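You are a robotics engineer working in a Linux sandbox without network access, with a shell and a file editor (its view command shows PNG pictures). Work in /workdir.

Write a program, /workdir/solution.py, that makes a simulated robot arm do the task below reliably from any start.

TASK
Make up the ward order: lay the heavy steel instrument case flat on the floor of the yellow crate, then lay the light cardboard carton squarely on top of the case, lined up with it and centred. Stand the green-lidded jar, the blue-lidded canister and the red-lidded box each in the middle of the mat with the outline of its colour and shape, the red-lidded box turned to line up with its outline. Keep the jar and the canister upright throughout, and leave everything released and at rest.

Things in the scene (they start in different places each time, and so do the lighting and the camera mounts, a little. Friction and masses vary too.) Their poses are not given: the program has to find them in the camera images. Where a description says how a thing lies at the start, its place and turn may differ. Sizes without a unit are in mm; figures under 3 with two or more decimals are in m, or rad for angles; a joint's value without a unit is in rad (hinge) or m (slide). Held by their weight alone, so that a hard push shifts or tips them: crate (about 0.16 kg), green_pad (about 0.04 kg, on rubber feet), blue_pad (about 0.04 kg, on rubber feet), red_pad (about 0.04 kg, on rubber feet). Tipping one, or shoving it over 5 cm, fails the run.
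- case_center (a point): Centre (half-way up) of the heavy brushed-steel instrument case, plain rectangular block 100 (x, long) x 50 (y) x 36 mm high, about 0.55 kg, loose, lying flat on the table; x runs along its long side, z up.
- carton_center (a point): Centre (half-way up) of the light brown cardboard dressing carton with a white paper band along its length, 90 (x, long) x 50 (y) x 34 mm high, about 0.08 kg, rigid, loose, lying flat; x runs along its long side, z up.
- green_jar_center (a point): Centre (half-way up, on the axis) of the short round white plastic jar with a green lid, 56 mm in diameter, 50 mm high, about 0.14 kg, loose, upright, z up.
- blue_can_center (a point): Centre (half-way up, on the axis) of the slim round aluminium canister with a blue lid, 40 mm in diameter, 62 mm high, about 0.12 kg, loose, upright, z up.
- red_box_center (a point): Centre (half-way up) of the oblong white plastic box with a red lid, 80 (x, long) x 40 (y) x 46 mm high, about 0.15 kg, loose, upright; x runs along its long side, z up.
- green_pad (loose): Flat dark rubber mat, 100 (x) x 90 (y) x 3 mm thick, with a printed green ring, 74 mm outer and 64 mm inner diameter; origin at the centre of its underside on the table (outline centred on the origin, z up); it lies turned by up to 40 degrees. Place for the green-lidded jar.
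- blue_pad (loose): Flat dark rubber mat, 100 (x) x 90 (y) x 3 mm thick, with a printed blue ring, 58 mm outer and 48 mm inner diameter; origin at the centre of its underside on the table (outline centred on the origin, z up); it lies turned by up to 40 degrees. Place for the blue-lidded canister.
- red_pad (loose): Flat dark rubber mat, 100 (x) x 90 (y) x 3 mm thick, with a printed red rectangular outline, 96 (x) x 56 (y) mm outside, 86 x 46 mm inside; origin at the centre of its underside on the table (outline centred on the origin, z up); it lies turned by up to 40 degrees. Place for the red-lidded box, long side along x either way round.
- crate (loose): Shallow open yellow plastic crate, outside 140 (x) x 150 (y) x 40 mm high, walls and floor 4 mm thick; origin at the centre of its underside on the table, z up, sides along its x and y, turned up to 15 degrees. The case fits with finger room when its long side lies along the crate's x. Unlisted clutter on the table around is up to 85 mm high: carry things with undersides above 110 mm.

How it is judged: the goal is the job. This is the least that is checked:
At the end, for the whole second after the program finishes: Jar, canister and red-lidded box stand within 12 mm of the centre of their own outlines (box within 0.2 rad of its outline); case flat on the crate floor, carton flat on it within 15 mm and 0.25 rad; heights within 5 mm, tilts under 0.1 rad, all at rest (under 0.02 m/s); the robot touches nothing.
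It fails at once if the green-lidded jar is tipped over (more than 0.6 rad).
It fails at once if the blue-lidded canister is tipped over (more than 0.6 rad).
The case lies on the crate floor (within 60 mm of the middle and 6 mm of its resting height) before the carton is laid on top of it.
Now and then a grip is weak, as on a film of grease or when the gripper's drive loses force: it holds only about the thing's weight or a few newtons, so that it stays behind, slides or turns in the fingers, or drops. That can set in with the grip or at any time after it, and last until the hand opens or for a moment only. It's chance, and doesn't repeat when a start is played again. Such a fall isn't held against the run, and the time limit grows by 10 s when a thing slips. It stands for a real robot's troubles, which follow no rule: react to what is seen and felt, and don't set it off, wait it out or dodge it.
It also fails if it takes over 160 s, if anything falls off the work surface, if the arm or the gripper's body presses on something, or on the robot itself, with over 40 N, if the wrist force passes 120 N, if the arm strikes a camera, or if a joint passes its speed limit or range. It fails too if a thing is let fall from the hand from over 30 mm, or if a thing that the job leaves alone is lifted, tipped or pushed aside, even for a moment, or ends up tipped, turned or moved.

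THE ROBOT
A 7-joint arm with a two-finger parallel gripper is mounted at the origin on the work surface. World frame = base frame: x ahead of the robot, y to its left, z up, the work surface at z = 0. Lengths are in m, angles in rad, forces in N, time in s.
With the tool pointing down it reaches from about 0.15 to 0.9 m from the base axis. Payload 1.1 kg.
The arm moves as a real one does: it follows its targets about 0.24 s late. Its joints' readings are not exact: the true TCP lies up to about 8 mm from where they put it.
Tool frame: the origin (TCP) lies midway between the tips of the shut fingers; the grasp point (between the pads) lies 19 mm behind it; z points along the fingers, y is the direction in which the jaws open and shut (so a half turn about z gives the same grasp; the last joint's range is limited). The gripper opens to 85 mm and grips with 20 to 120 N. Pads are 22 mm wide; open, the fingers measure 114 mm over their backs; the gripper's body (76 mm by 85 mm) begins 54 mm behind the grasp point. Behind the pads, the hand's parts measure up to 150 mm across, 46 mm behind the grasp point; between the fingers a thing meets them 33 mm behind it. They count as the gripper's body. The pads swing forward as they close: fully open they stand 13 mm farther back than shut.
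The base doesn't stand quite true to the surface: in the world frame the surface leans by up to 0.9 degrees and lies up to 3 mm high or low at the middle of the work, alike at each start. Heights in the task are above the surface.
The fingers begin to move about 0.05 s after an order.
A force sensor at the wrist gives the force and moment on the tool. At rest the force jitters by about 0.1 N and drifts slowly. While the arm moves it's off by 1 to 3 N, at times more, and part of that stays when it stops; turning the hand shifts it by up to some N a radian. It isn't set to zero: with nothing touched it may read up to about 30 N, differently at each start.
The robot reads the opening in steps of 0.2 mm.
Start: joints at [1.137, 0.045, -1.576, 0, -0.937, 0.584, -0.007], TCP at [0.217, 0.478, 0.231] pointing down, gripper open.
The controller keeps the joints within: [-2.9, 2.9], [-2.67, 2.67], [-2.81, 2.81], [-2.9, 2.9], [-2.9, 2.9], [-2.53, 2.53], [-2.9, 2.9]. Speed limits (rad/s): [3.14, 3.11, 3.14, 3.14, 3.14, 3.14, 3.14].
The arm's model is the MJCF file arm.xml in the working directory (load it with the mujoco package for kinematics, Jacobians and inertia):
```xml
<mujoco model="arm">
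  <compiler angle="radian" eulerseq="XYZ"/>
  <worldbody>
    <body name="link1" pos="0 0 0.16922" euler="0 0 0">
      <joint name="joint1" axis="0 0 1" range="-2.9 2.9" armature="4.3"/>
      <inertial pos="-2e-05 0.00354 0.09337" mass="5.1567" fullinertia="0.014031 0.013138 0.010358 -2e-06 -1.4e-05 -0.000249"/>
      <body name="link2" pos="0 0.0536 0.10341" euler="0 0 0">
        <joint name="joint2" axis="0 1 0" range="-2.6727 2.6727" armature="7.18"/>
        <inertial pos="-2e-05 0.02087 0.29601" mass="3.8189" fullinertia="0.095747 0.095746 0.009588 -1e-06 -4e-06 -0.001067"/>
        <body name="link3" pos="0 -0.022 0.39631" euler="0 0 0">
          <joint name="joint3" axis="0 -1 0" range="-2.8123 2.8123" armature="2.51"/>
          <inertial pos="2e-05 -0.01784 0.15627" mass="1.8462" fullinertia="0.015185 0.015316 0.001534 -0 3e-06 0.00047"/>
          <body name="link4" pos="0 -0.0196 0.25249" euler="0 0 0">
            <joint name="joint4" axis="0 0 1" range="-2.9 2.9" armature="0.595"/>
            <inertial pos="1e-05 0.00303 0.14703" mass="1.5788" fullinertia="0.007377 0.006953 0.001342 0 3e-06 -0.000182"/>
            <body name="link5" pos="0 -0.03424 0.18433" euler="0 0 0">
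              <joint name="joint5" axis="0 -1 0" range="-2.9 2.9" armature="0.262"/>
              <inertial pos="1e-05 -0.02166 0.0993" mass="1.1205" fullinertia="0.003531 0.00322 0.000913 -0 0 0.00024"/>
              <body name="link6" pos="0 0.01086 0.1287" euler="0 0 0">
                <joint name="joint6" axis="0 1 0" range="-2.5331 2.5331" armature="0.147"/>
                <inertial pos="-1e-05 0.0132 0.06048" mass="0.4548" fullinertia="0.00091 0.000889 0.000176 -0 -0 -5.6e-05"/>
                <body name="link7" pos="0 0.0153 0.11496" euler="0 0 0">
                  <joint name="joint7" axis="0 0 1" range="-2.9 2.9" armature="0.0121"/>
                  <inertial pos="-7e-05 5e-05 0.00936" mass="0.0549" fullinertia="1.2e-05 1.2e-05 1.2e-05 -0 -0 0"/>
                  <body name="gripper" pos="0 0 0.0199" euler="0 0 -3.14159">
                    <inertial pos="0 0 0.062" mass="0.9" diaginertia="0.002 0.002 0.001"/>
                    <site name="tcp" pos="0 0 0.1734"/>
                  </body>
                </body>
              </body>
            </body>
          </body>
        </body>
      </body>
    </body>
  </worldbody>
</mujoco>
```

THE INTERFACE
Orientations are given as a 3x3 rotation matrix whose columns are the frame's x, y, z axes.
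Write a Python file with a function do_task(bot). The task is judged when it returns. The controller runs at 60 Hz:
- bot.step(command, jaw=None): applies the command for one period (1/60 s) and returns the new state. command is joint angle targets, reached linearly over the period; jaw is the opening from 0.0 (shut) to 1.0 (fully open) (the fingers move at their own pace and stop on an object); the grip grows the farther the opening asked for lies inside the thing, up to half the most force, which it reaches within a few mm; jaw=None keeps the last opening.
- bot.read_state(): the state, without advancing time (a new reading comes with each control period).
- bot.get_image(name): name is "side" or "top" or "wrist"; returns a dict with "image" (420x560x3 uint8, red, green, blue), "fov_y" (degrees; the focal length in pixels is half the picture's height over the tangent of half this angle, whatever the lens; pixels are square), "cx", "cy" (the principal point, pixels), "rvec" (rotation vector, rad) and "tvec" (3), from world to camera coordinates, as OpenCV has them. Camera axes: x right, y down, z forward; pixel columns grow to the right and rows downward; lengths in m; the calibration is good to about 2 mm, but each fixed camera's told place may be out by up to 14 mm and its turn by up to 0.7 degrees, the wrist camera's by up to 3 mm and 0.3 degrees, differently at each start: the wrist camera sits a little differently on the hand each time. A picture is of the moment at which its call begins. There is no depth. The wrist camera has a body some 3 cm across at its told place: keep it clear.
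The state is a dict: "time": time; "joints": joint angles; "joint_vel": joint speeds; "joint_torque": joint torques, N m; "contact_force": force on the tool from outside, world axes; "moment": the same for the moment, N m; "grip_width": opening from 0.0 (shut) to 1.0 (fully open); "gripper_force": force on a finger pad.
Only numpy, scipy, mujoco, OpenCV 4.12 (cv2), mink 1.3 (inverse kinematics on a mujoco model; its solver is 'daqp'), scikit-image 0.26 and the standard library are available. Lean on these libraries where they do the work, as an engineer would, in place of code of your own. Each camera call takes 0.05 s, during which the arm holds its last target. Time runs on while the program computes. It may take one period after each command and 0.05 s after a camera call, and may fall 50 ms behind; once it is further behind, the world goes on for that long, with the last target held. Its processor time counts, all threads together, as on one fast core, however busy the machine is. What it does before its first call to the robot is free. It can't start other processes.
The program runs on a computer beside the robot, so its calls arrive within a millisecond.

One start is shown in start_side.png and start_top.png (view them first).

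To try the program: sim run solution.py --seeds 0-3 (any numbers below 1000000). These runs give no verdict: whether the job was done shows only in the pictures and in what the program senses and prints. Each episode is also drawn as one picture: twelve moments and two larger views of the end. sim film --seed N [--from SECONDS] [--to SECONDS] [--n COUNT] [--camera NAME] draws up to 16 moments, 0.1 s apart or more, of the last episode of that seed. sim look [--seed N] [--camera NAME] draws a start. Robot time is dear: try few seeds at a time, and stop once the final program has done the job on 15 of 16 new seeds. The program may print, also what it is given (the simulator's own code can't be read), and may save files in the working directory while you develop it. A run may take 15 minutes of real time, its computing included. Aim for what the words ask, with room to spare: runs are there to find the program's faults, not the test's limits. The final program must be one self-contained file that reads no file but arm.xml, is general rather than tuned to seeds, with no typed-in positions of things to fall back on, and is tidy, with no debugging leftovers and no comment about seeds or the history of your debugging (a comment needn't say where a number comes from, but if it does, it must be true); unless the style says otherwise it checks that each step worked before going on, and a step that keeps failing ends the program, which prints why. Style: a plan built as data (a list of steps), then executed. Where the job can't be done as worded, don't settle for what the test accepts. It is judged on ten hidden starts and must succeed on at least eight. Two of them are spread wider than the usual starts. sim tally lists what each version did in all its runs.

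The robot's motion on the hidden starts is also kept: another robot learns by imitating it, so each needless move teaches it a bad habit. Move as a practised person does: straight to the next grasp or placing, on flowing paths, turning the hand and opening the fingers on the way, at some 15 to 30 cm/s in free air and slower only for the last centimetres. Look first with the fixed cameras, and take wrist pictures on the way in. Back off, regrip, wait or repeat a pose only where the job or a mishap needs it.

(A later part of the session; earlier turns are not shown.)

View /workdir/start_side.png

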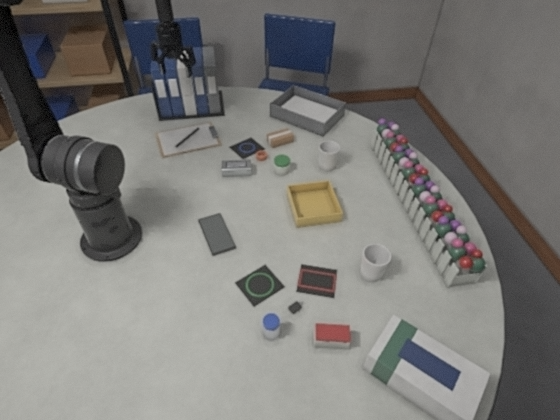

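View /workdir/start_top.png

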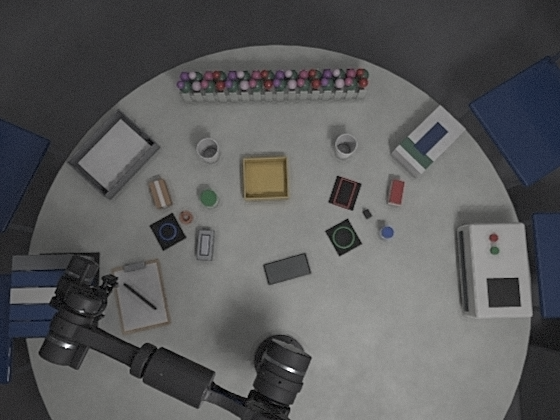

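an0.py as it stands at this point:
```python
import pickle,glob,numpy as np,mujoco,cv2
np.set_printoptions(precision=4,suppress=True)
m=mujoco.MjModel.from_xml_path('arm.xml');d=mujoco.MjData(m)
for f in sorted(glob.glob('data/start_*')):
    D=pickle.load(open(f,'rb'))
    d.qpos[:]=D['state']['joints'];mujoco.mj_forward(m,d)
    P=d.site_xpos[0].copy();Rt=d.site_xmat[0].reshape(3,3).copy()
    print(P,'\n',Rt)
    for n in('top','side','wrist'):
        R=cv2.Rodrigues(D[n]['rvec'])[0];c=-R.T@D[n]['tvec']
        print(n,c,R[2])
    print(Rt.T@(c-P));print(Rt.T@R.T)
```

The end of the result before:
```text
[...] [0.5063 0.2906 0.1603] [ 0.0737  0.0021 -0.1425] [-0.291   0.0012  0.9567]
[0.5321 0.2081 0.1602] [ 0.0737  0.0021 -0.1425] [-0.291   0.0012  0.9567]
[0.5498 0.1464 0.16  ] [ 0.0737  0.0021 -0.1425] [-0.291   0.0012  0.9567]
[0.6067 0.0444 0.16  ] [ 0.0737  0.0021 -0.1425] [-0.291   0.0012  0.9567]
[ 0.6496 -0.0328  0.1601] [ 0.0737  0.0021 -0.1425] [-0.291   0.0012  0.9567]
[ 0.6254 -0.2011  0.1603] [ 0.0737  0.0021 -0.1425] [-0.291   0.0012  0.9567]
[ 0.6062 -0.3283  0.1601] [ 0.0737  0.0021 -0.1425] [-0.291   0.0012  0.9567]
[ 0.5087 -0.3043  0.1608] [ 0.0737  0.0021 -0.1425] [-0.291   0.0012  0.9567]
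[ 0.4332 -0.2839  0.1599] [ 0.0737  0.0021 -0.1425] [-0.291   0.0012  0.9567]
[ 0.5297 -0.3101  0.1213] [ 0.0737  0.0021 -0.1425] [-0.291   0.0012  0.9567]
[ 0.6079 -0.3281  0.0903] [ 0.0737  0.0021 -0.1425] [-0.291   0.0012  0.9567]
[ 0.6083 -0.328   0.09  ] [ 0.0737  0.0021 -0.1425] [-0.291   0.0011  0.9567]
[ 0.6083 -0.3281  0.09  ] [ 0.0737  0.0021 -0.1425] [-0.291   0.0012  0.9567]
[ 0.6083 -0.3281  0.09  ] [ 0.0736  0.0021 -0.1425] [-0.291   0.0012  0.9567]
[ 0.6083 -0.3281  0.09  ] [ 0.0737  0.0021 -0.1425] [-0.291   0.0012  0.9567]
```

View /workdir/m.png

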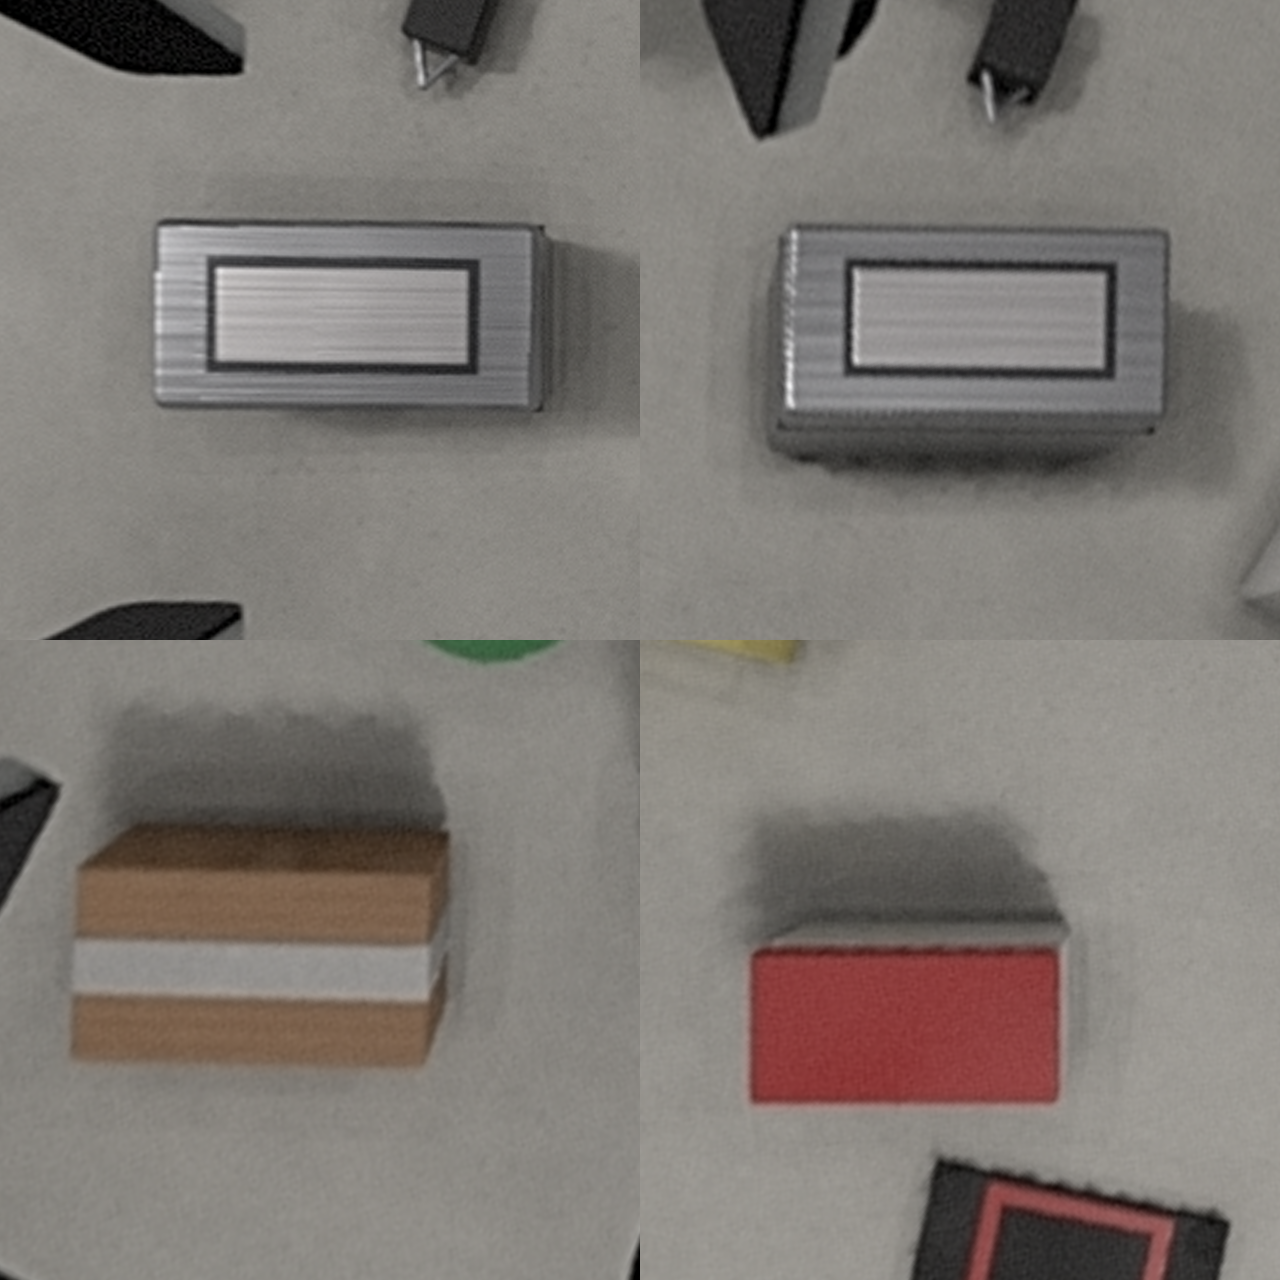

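```bash
cd /workdir; mkdir -p tops; for s in $(seq 0 47); do p=$(sim look --seed $s --camera top | awk '{print $2}'); mv $p tops/top_$s.png; done
cat > p_head.py <<'E'
"""Make up the ward order: case into the crate, carton onto the case, three containers onto their mats.

The fixed cameras give a first map. On the way in to every grasp and placing, the wrist camera
fits a model of the thing's edges to correct it. The job is the list PLAN, run by do_task.
"""
from collections import deque
from dataclasses import dataclass, field
from itertools import permutations, product

import cv2
import mink
import mujoco
import numpy as np
from scipy.ndimage import maximum_filter
from scipy.spatial.transform import Rotation

cv2.setNumThreads(1)


# ---------------------------------------------------------------- geometry

def frame(position=(0, 0, 0), yaw=0.0):
    """Upright 4x4 pose."""
    c, s = np.cos(yaw), np.sin(yaw)
    pose = np.eye(4)
    pose[:2, :2] = [[c, -s], [s, c]]
    pose[:3, 3] = position
    return pose


def twist(step):
    """4x4 pose from a shift and a rotation vector."""
    pose = frame(step[:3])
    pose[:3, :3] = Rotation.from_rotvec(step[3:]).as_matrix()
    return pose


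def apply(pose, points):
    return points @ pose[:3, :3].T + pose[:3, 3]


def yaw_of(pose):
    return np.arctan2(pose[1, 0], pose[0, 0])


def tilt_of(pose):
    return np.arccos(np.clip(pose[2, 2], -1, 1))


def wrap(angle, period=2 * np.pi):
    return (angle + period / 2) % period - period / 2


def corners(xs, ys, zs):
    return np.array(list(product(xs, ys, zs)), float)


E
cat > p_vision.py <<'E'
# ---------------------------------------------------------------- what the things look like

# Each cue maps colour shares (r, g, b) and log brightness to a number that rises by about 1
# or more across an edge into that colour.
CUES = {
    "red": lambda r, g, b, lum: (r - g - np.maximum(g - b, 0)) / 0.10,
    "green": lambda r, g, b, lum: (g - np.maximum(r, b)) / 0.07,
    "blue": lambda r, g, b, lum: (b - np.maximum(r, g)) / 0.07,
    "yellow": lambda r, g, b, lum: (np.minimum(r, g) - b) / 0.10,
    "brown": lambda r, g, b, lum: np.maximum(np.minimum(g - b, 2 * (r - g) - (g - b)), 0) / 0.04,
    "dark": lambda r, g, b, lum: -lum / 0.25,
}


@dataclass
class Edge:
    """Points along an outline, with their outward normals, in the thing's frame."""
    cue: str
    points: np.ndarray
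    normals: np.ndarray
    line: float = 0.0      # width of a drawn line; 0 for the border of a coloured area
    skirt: float = 0.0     # how far the area's colour goes on down the sides


def circle(diameter, z, count=36):
    angle = np.arange(count) * 2 * np.pi / count
    normals = np.c_[np.cos(angle), np.sin(angle), np.zeros(count)]
    return normals * diameter / 2 + [0, 0, z], normals


def rectangle(length, width, z, y=0.0, count=(12, 7)):
    points, normals = [], []
    for sign in (1, -1):
        for u in np.linspace(-0.42, 0.42, count[0]):
            points.append([u * length, y + sign * width / 2, z])
            normals.append([0, sign, 0])
        for u in np.linspace(-0.36, 0.36, count[1]):
            points.append([sign * length / 2, y + u * width, z])
            normals.append([sign, 0, 0])
    return np.array(points), np.array(normals, float)


@dataclass
class Shape:
    """A thing's size and looks. Its frame has the origin in the middle of its underside."""
    size: tuple
    edges: list
    round: bool = False
    max_turn: float = np.pi / 2    # how far it may lie turned from the world's x axis
    grip_height: float = 0.0       # fingertips above its underside
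    mass: float = 0.0
    seat: float = 0.0              # height of the face that other things are put on

    def hull(self):
        length, width, height = self.size
        if self.round:
            return np.vstack([circle(width, z, 16)[0] for z in (0, height)])
        return corners((-length / 2, length / 2), (-width / 2, width / 2), (0, height))


def mat(outline):
    border = Edge("dark", *rectangle(0.100, 0.090, 0.003, count=(7, 7)))
    return Shape((0.100, 0.090, 0.003), [outline, border], seat=0.003)


SHAPES = {
    "case": Shape((0.100, 0.050, 0.036),
                  [Edge("dark", *rectangle(0.0675, 0.0275, 0.036, count=(14, 8)), line=0.0025)],
                  grip_height=0.010, mass=0.55, seat=0.036),
    "carton": Shape((0.090, 0.050, 0.034),
                    [Edge("brown", *rectangle(0.090, 0.0175, 0.034, y, count=(9, 3)), skirt=0.034)
                     for y in (-0.01625, 0.01625)],
                    grip_height=0.010, mass=0.08),
    "jar": Shape((0.056, 0.056, 0.050), [Edge("green", *circle(0.056, 0.050), skirt=0.008)],
                 round=True, grip_height=0.018, mass=0.14),
    "canister": Shape((0.040, 0.040, 0.062), [Edge("blue", *circle(0.040, 0.062), skirt=0.008)],
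                      round=True, grip_height=0.026, mass=0.12),
    "box": Shape((0.080, 0.040, 0.046), [Edge("red", *rectangle(0.080, 0.040, 0.046), skirt=0.004)],
                 grip_height=0.015, mass=0.15),
    "green mat": mat(Edge("green", *circle(0.069, 0.003), line=0.005)),
    "blue mat": mat(Edge("blue", *circle(0.053, 0.003), line=0.005)),
    "red mat": mat(Edge("red", *rectangle(0.091, 0.051, 0.003), line=0.005)),
    "crate": Shape((0.140, 0.150, 0.040),
                   [Edge("yellow", *rectangle(0.140, 0.150, 0.040, count=(12, 12)), skirt=0.040)],
                   max_turn=np.pi / 4, seat=0.004),
}


# ---------------------------------------------------------------- vision

class View:
    """One picture with its camera, and the parts of it known to be hidden."""

    def __init__(self, shot):
        self.image = shot["image"]
        self.focal = self.image.shape[0] / 2 / np.tan(np.radians(shot["fov_y"]) / 2)
        self.centre = np.array([shot["cx"], shot["cy"]])
        self.to_camera = twist(np.r_[shot["tvec"], shot["rvec"]])
        self.eye = np.linalg.inv(self.to_camera)[:3, 3]
        self.clear = np.zeros(self.image.shape[:2], np.uint8)
        self.clear[2:-2, 2:-2] = 1
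        self._channels = None
        self._cues = {}

    def project(self, points):
        p = apply(self.to_camera, points)
        return self.focal * p[..., :2] / np.maximum(p[..., 2:], 0.01) + self.centre

    def on_plane(self, pixels, z):
        """Where the rays through these pixels meet the level plane at height z."""
        rays = np.c_[(pixels - self.centre) / self.focal, np.ones(len(pixels))] @ self.to_camera[:3, :3]
        return self.eye + rays * (z - self.eye[2]) / rays[:, 2:]

    def hide(self, points):
        """Mark as hidden what lies behind the convex body with these corners."""
        outline = cv2.convexHull(np.round(self.project(points)).astype(np.int32))
        cv2.fillConvexPoly(self.clear, outline, 0)
        cv2.polylines(self.clear, [outline], True, 0, 9)

    def cue(self, name):
        if self._channels is None:
            r, g, b = cv2.split(cv2.GaussianBlur(self.image.astype(np.float32), (3, 3), 0.6))
            total = r + g + b + 30
            self._channels = r / total, g / total, b / total, cv2.log(total)
        if name not in self._cues:
            self._cues[name] = CUES[name](*self._channels)
        return self._cues[name]

    @staticmethod
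    def sample(image, pixels):
        grid = pixels.astype(np.float32).reshape(len(pixels), -1, 2)
        return cv2.remap(image, grid, None, cv2.INTER_LINEAR).reshape(pixels.shape[:-1])

    def trace(self, edge, pose):
        """An edge as seen from here: its points in the thing's frame, their pixels,
        their unit normals in the picture, and the pixels per metre along those."""
        eye = apply(np.linalg.inv(pose), self.eye)
        facing = np.sum((eye - edge.points) * edge.normals, axis=1) > 0
        outer = np.sum(edge.points * edge.normals, axis=1) > 0
        points = edge.points - np.outer(facing & outer, [0, 0, edge.skirt])
        pixels = self.project(apply(pose, points))
        along = self.project(apply(pose, points + 1e-3 * edge.normals[:, [1, 0, 2]] * [-1, 1, 0])) - pixels
        across = self.project(apply(pose, points + 1e-3 * edge.normals)) - pixels
        normals = along[:, ::-1] * [1, -1] / (np.linalg.norm(along, axis=1, keepdims=True) + 1e-9)
        scale = np.sum(normals * across, axis=1) / 1e-3
        return points, pixels, normals * np.sign(scale)[:, None], np.abs(scale)

    def response(self, edge, pixels, normals, scale, blur=1.5):
        """How much the picture looks like this edge at these pixels (points x trials x 2),
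        and whether each is in plain view."""
        cue = self.cue(edge.cue)
        if edge.line:
            half = (normals * (edge.line * scale / 4)[:, None])[:, None]
            side = 2 * half + blur * normals[:, None]
            value = np.minimum(self.sample(cue, pixels - half) - self.sample(cue, pixels - side),
                               self.sample(cue, pixels + half) - self.sample(cue, pixels + side))
        else:
            side = blur * normals[:, None]
            value = self.sample(cue, pixels - side) - self.sample(cue, pixels + side)
        seen = self.sample(self.clear, pixels) > 0
        return value * seen, seen

    def share_in_view(self, shape, pose):
        pixels = np.vstack([self.project(apply(pose, edge.points)) for edge in shape.edges])
        return self.sample(self.clear, pixels).mean()


def search(view, shape, pose, radius, turns):
    """Try the shape on a level grid round a pose, at several turns. Returns (score, best pose)."""
    step = 1.2 * np.linalg.norm(view.eye - pose[:3, 3]) / view.focal
    step = max(0.8 * step, radius / 16)
    ticks = np.arange(-np.ceil(radius / step), np.ceil(radius / step) + 1) * step
    shifts = corners(ticks, ticks, [0])
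    best = (-np.inf, pose)
    for turn in turns:
        turned = pose @ frame(yaw=turn)
        total, count = 0.0, 0
        for edge in shape.edges:
            points, _, normals, scale = view.trace(edge, turned)
            pixels = view.project(apply(turned, points)[:, None] + shifts)
            value, _ = view.response(edge, pixels, normals, scale, max(1.5, step * scale.mean()))
            total = total + np.clip(value, -0.3, 1).sum(axis=0)
            count += len(points)
        i = np.argmax(total)
        if total[i] / count > best[0]:
            best = (total[i] / count, frame(shifts[i]) @ turned)
    return best


def fit(view, shape, pose, covariance, reaches=(6, 3, 2), prior=None):
    """Pull the shape's edges onto those in the picture, weighed against a prior pose.

    Returns the pose, its covariance (in the thing's frame), the share of the edges in view
    and the share of those that were matched."""
    prior = pose if prior is None else prior
    stiffness = np.linalg.inv(covariance)
    for reach in reaches:
        offsets = np.arange(-reach - 0.5, reach + 0.6, 0.5)
        rows, gaps, in_view, count = [], [], 0, 0
        for edge in shape.edges:
            points, pixels, normals, scale = view.trace(edge, pose)
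            value, seen = view.response(edge, pixels[:, None] + offsets[:, None] * normals[:, None],
                                        normals, scale)
            peak = 1 + np.argmax(value[:, 1:-1], axis=1)
            low, top, high = (value[np.arange(len(peak)), peak + k] for k in (-1, 0, 1))
            good = seen.all(axis=1) & (top > 0.3) & (top >= low) & (top >= high)
            gap = offsets[peak] + 0.25 * (high - low) / np.maximum(2 * top - low - high, 1e-6)
            moved = [view.project(apply(pose @ nudge, points)) - pixels for nudge in NUDGES]
            rows.append((np.einsum("kij,ij->ik", moved, normals) / NUDGE)[good])
            gaps.append(gap[good])
            in_view += seen.all(axis=1).sum()
            count += len(points)
        rows, gaps = np.vstack(rows), np.concatenate(gaps)
        back = np.linalg.inv(pose) @ prior
        pull = stiffness @ np.r_[back[:3, 3], Rotation.from_matrix(back[:3, :3]).as_rotvec()]
        step = np.zeros(6)
        for spread in (reach, reach / 2, 1.0, 0.7):
            weights = 1 / (1 + ((gaps - rows @ step) / spread) ** 2) / EDGE_NOISE ** 2
            information = stiffness + rows.T @ (rows * weights[:, None])
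            step = np.linalg.solve(information, pull + rows.T @ (gaps * weights))
        pose = pose @ twist(step)
    matched = np.sum(np.abs(gaps - rows @ step) < 1.5)
    return pose, np.linalg.inv(information), in_view / count, matched / max(in_view, 1)


EDGE_NOISE = 1.5    # pixels; generous, as neighbouring points err alike
NUDGE = 1e-4
NUDGES = [twist(step) for step in NUDGE * np.eye(6)]


def spread(xy, z, yaw, tilt=1e-4):
    return np.diag(np.square([xy, xy, z, tilt, tilt, yaw]))


def in_workspace(points):
    reach = np.hypot(points[..., 0], points[..., 1])
    return (reach > 0.2) & (reach < 0.85) & (points[..., 0] > 0.1)


def detect(view, shape, z=0.0, allowed=in_workspace, tries=6):
    """Find a shape anywhere in a picture, its underside at height z. Returns (score, pose)."""
    edge = shape.edges[0]
    cue = view.cue(edge.cue)
    per_metre = view.focal / np.linalg.norm(view.eye - [0.5, 0, 0])
    if edge.line:
        size = 2 * int(edge.line * per_metre / 2 + 1.5) + 1
        cue = cv2.morphologyEx(cue, cv2.MORPH_TOPHAT, np.ones((size, size), np.uint8))
    cue = np.clip(cue, 0, 1.5) * view.clear
    extent = np.ptp(np.vstack([e.points for e in shape.edges]), axis=0)[:2].mean() * per_metre
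    heat = cv2.GaussianBlur(cue, (0, 0), extent * (0.4 if edge.line else 0.3))
    rows, cols = np.nonzero((heat == maximum_filter(heat, 7)) & (heat > 0.1))
    spots = view.on_plane(np.c_[cols, rows], z + shape.size[2])
    order = [i for i in np.argsort(-heat[rows, cols]) if allowed(spots[i])][:tries]
    turns = [0.0] if shape.round else np.arange(-shape.max_turn, shape.max_turn, 0.17)
    best = (0.0, None)
    for i in order:
        _, pose = search(view, shape, frame([*spots[i, :2], z]), 0.014, turns)
        pose = fit(view, shape, pose, spread(0.01, 1e-4, 0.2), reaches=(2, 2))[0]
        score = search(view, shape, pose, 0.0, [0.0])[0]
        if score > best[0]:
            best = (score, pose)
        if score > 0.85:
            break
    return best


E
cat > t_top.py <<'E'
import pickle,glob,time,sys
exec(open('p_head.py').read()+open('p_vision.py').read())
D=pickle.load(open(sorted(glob.glob('data/start_*'))[0],'rb'))
out=[]
for s in range(int(sys.argv[1]),int(sys.argv[2])):
    sh=dict(D['top']);sh['image']=cv2.imread(f'tops/top_{s}.png')[...,::-1].copy()
    v=View(sh);t=time.process_time();im=cv2.resize(sh['image'][...,::-1],None,fx=1.5,fy=1.5);L=[]
    for n,S in SHAPES.items():
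        sc,p=detect(v,S);L.append(f'{n} {sc:.2f}')
        if p is not None:
            for e in S.edges:
                for q in v.project(apply(p,e.points)): im[int(q[1]*1.5+.75),int(q[0]*1.5+.75)]=(255,255,0) if n!='case' else (0,0,255)
            _,_=0,0
            sc2,_=detect(v,S,allowed=lambda x:in_workspace(x)and np.linalg.norm(x[:2]-p[:2,3])>.05);L[-1]+=f'/{sc2:.2f}'
    print(s,*L,round(time.process_time()-t,2));out.append(im[140:480,160:680])
cv2.imwrite('m.png',np.vstack([np.hstack(out[i:i+4]) for i in range(0,min(len(out),24),4)]))
E
python t_top.py 0 48
```

View /workdir/m.png

```text
0 case 0.30/0.32 carton 0.63/0.10 jar 0.76/0.29 canister 1.00/0.26 box 1.00/0.50 green mat 0.00 blue mat 0.00 red mat 0.00 crate 0.58/0.05 0.33
1 case 0.48/0.36 carton 0.63/0.06 jar 0.78/0.30 canister 1.00/0.38 box 1.00/0.50 green mat 0.00 blue mat 0.00 red mat 0.00 crate 0.56/0.03 0.32
2 case 0.99/0.31 carton 0.67/0.06 jar 0.74/0.29 canister 1.00/0.26 box 0.99/0.43 green mat 0.00 blue mat 0.00 red mat 0.00 crate 0.64/0.00 0.31
3 case 0.36/0.35 carton 0.66/0.08 jar 0.77/0.29 canister 1.00/0.40 box 0.98/0.44 green mat 0.00 blue mat 0.00 red mat 0.00 crate 0.59/0.02 0.33
4 case 0.40/0.40 carton 0.61/0.11 jar 0.78/0.31 canister 1.00/0.54 box 1.00/0.46 green mat 0.00 blue mat 0.00 red mat 0.00 crate 0.56/0.00 0.36
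5 case 0.34/0.33 carton 0.57/0.09 jar 0.75/0.27 canister 1.00/0.28 box 0.99/0.46 green mat 0.00 blue mat 0.00 red mat 0.00 crate 0.59/0.02 0.33
6 case 0.52/0.41 carton 0.48/0.09 jar 0.58/0.28 canister 0.93/0.40 box 0.88/0.32 green mat 0.00 blue mat 0.00 red mat 0.00 crate 0.47/0.13 0.34
7 case 0.32/0.31 carton 0.65/0.17 jar 0.75/0.28 canister 1.00/0.40 box 1.00/0.47 green mat 0.00 blue mat 0.00 red mat 0.00 crate 0.67/0.02 0.43
8 case 0.53/0.41 carton 0.80/0.12 jar 0.79/0.29 canister 1.00/0.31 box 1.00/0.54 green mat 0.00 blue mat 0.00 red mat 0.00 crate 0.64/0.08 0.32
9 case 0.32/0.83 carton 0.74/0.12 jar 0.76/0.28 canister 1.00/0.54 box 0.96/0.42 green mat 0.00 blue mat 0.00 red mat 0.00 crate 0.49/0.03 0.35
10 case 0.34/0.32 carton 0.49/0.12 jar 0.60/0.28 canister 0.98/0.35 box 0.96/0.38 green mat 0.00 blue mat 0.00 red mat 0.00 crate 0.52/0.01 0.41
11 case 0.48/0.38 carton 0.83/0.10 jar 0.82/0.29 canister 1.00/0.42 box 1.00/0.43 green mat 0.00 blue mat 0.00 red mat 0.00 crate 0.69/0.03 0.34
12 case 0.33/0.42 carton 0.67/0.08 jar 0.72/0.18 canister 1.00/0.59 box 0.99/0.46 green mat 0.00 blue mat 0.00 red mat 0.00 crate 0.69/0.03 0.3
13 case 0.97/0.29 carton 0.51/0.15 jar 0.62/0.26 canister 0.60/0.23 box 0.94/0.28 green mat 0.00 blue mat 0.00 red mat 0.00 crate 0.50/0.00 0.3
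14 case 0.36/0.31 carton 0.60/0.12 jar 0.77/0.32 canister 1.00/0.37 box 1.00/0.49 green mat 0.00 blue mat 0.00 red mat 0.00 crate 0.69/0.00 0.34
15 case 0.93/0.32 carton 0.55/0.16 jar 0.56/0.25 canister 0.95/0.33 box 0.85/0.23 green mat 0.00 blue mat 0.00 red mat 0.00 crate 0.52/0.00 0.31
16 case 0.95/0.33 carton 0.64/0.11 jar 0.68/0.21 canister 1.00/0.43 box 1.00/0.48 green mat 0.00 blue mat 0.00 red mat 0.40/0.00 crate 0.65/0.00 0.28
17 case 0.31/0.30 carton 0.54/0.00 jar 0.68/0.27 canister 0.99/0.23 box 0.89/0.29 green mat 0.00 blue mat 0.00 red mat 0.00 crate 0.51/0.00 0.26
18 case 0.49/0.43 carton 0.61/0.19 jar 0.83/0.31 canister 1.00/0.35 box 1.00/0.44 green mat 0.00 blue mat 0.00 red mat 0.00 crate 0.52/0.03 0.41
19 case 0.33/0.30 carton 0.70/0.11 jar 0.67/0.19 canister 0.97/0.60 box 0.80/0.28 green mat 0.00 blue mat 0.00 red mat 0.00 crate 0.49/0.06 0.42
20 case 0.36/0.30 carton 0.70/0.12 jar 0.76/0.25 canister 0.96/0.12 box 0.81/0.49 green mat 0.00 blue mat 0.00 red mat 0.00 crate 0.58/0.03 0.33
21 case 0.40/0.32 carton 0.70/0.09 jar 0.52/0.26 canister 0.70/0.62 box 0.99/0.26 green mat 0.00 blue mat 0.00 red mat 0.00 crate 0.45/0.02 0.32
22 case 0.96/0.32 carton 0.57/0.08 jar 0.79/0.27 canister 1.00/0.38 box 1.00/0.50 green mat 0.00 blue mat 0.00 red mat 0.00 crate 0.61/0.07 0.3
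23 case 0.38/0.31 carton 0.74/0.06 jar 0.66/0.31 canister 1.00/0.34 box 0.81/0.39 green mat 0.00 blue mat 0.00 red mat 0.00 crate 0.69/0.02 0.35
24 case 0.30/0.33 carton 0.58/0.14 jar 0.81/0.29 canister 0.94/0.24 box 0.96/0.30 green mat 0.00 blue mat 0.00 red mat 0.00 crate 0.66/0.02 0.4
25 case 0.78/0.32 carton 0.54/0.16 jar 0.52/0.25 canister 0.90/0.30 box 0.89/0.25 green mat 0.00 blue mat 0.00 red mat 0.00 crate 0.46/0.00 0.38
26 case 0.39/0.34 carton 0.59/0.15 jar 0.58/0.25 canister 1.00/0.45 box 0.98/0.34 green mat 0.00 blue mat 0.00 red mat 0.00 crate 0.56/0.00 0.37
27 case 0.32/0.30 carton 0.61/0.05 jar 0.65/0.30 canister 1.00/0.36 box 1.00/0.45 green mat 0.00 blue mat 0.00 red mat 0.00 crate 0.66/0.02 0.32
28 case 0.43/0.36 carton 0.56/0.11 jar 0.54/0.29 canister 1.00/0.34 box 1.00/0.53 green mat 0.00 blue mat 0.00 red mat 0.00 crate 0.56/0.02 0.31
29 case 0.30/0.30 carton 0.54/0.05 jar 0.66/0.27 canister 1.00/0.42 box 1.00/0.55 green mat 0.00 blue mat 0.00 red mat 0.00 crate 0.68/0.09 0.31
30 case 0.32/0.31 carton 0.71/0.13 jar 0.60/0.18 canister 0.99/0.35 box 0.98/0.46 green mat 0.00 blue mat 0.00 red mat 0.00 crate 0.57/0.02 0.34
31 case 0.84/0.36 carton 0.64/0.16 jar 0.72/0.28 canister 1.00/0.56 box 1.00/0.56 green mat 0.00 blue mat 0.00 red mat 0.00 crate 0.61/0.08 0.4
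32 case 0.32/0.32 carton 0.71/0.12 jar 0.82/0.30 canister 1.00/0.24 box 1.00/0.31 green mat 0.00 blue mat 0.00 red mat 0.00 crate 0.79/0.03 0.34
33 case 0.43/0.36 carton 0.80/0.00 jar 0.68/0.30 canister 1.00/0.33 box 1.00/0.43 green mat 0.00 blue mat 0.00 red mat 0.00 crate 0.57/0.11 0.29
34 case 0.43/0.34 carton 0.51/0.15 jar 0.51/0.25 canister 1.00/0.27 box 0.90/0.25 green mat 0.00 blue mat 0.00 red mat 0.00 crate 0.44/0.02 0.38
35 case 0.34/0.30 carton 0.51/0.06 jar 0.55/0.26 canister 0.99/0.33 box 0.76/0.27 green mat 0.00 blue mat 0.00 red mat 0.00 crate 0.47/0.00 0.35
36 case 0.82/0.36 carton 0.58/0.05 jar 0.61/0.26 canister 1.00/0.21 box 0.98/0.34 green mat 0.00 blue mat 0.00 red mat 0.00 crate 0.57/0.00 0.31
37 case 0.35/0.30 carton 0.75/0.15 jar 0.70/0.29 canister 1.00/0.28 box 1.00/0.52 green mat 0.00 blue mat 0.00 red mat 0.00 crate 0.62/0.07 0.35
38 case 0.40/0.37 carton 0.63/0.07 jar 0.62/0.26 canister 0.99/0.38 box 0.95/0.27 green mat 0.00 blue mat 0.00 red mat 0.00 crate 0.54/0.02 0.32
39 case 0.34/0.33 carton 0.65/0.18 jar 0.65/0.28 canister 1.00/0.55 box 0.95/0.51 green mat 0.00 blue mat 0.00 red mat 0.00 crate 0.62/0.03 0.42
40 case 0.92/0.31 carton 0.59/0.14 jar 0.54/0.27 canister 0.96/0.16 box 0.98/0.35 green mat 0.00 blue mat 0.00 red mat 0.00 crate 0.57/0.02 0.37
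41 case 0.35/0.30 carton 0.78/0.20 jar 0.45/0.24 canister 1.00/0.23 box 0.99/0.43 green mat 0.00 blue mat 0.00 red mat 0.00 crate 0.41/0.04 0.41
42 case 0.31/0.28 carton 0.55/0.18 jar 0.61/0.29 canister 1.00/0.33 box 0.97/0.31 green mat 0.00 blue mat 0.00 red mat 0.00 crate 0.45/0.06 0.47
43 case 0.34/0.33 carton 0.74/0.12 jar 0.80/0.27 canister 1.00/0.39 box 1.00/0.50 green mat 0.00 blue mat 0.00 red mat 0.00 crate 0.64/0.04 0.34
44 case 0.37/0.35 carton 0.70/0.09 jar 0.72/0.29 canister 1.00/0.31 box 0.91/0.34 green mat 0.00 blue mat 0.00 red mat 0.00 crate 0.68/0.03 0.33
45 case 0.44/0.36 carton 0.72/0.07 jar 0.85/0.31 canister 1.00/0.36 box 0.99/0.52 green mat 0.00 blue mat 0.00 red mat 0.39/0.00 crate 0.57/0.02 0.39
46 case 0.41/0.36 carton 0.58/0.11 jar 0.70/0.25 canister 1.00/0.39 box 1.00/0.45 green mat 0.00 blue mat 0.00 red mat 0.00 crate 0.53/0.02 0.34
47 case 0.31/0.40 carton 0.73/0.11 jar 0.67/0.28 canister 1.00/0.40 box 1.00/0.42 green mat 0.00 blue mat 0.00 red mat 0.00 crate 0.61/0.02 0.39
```

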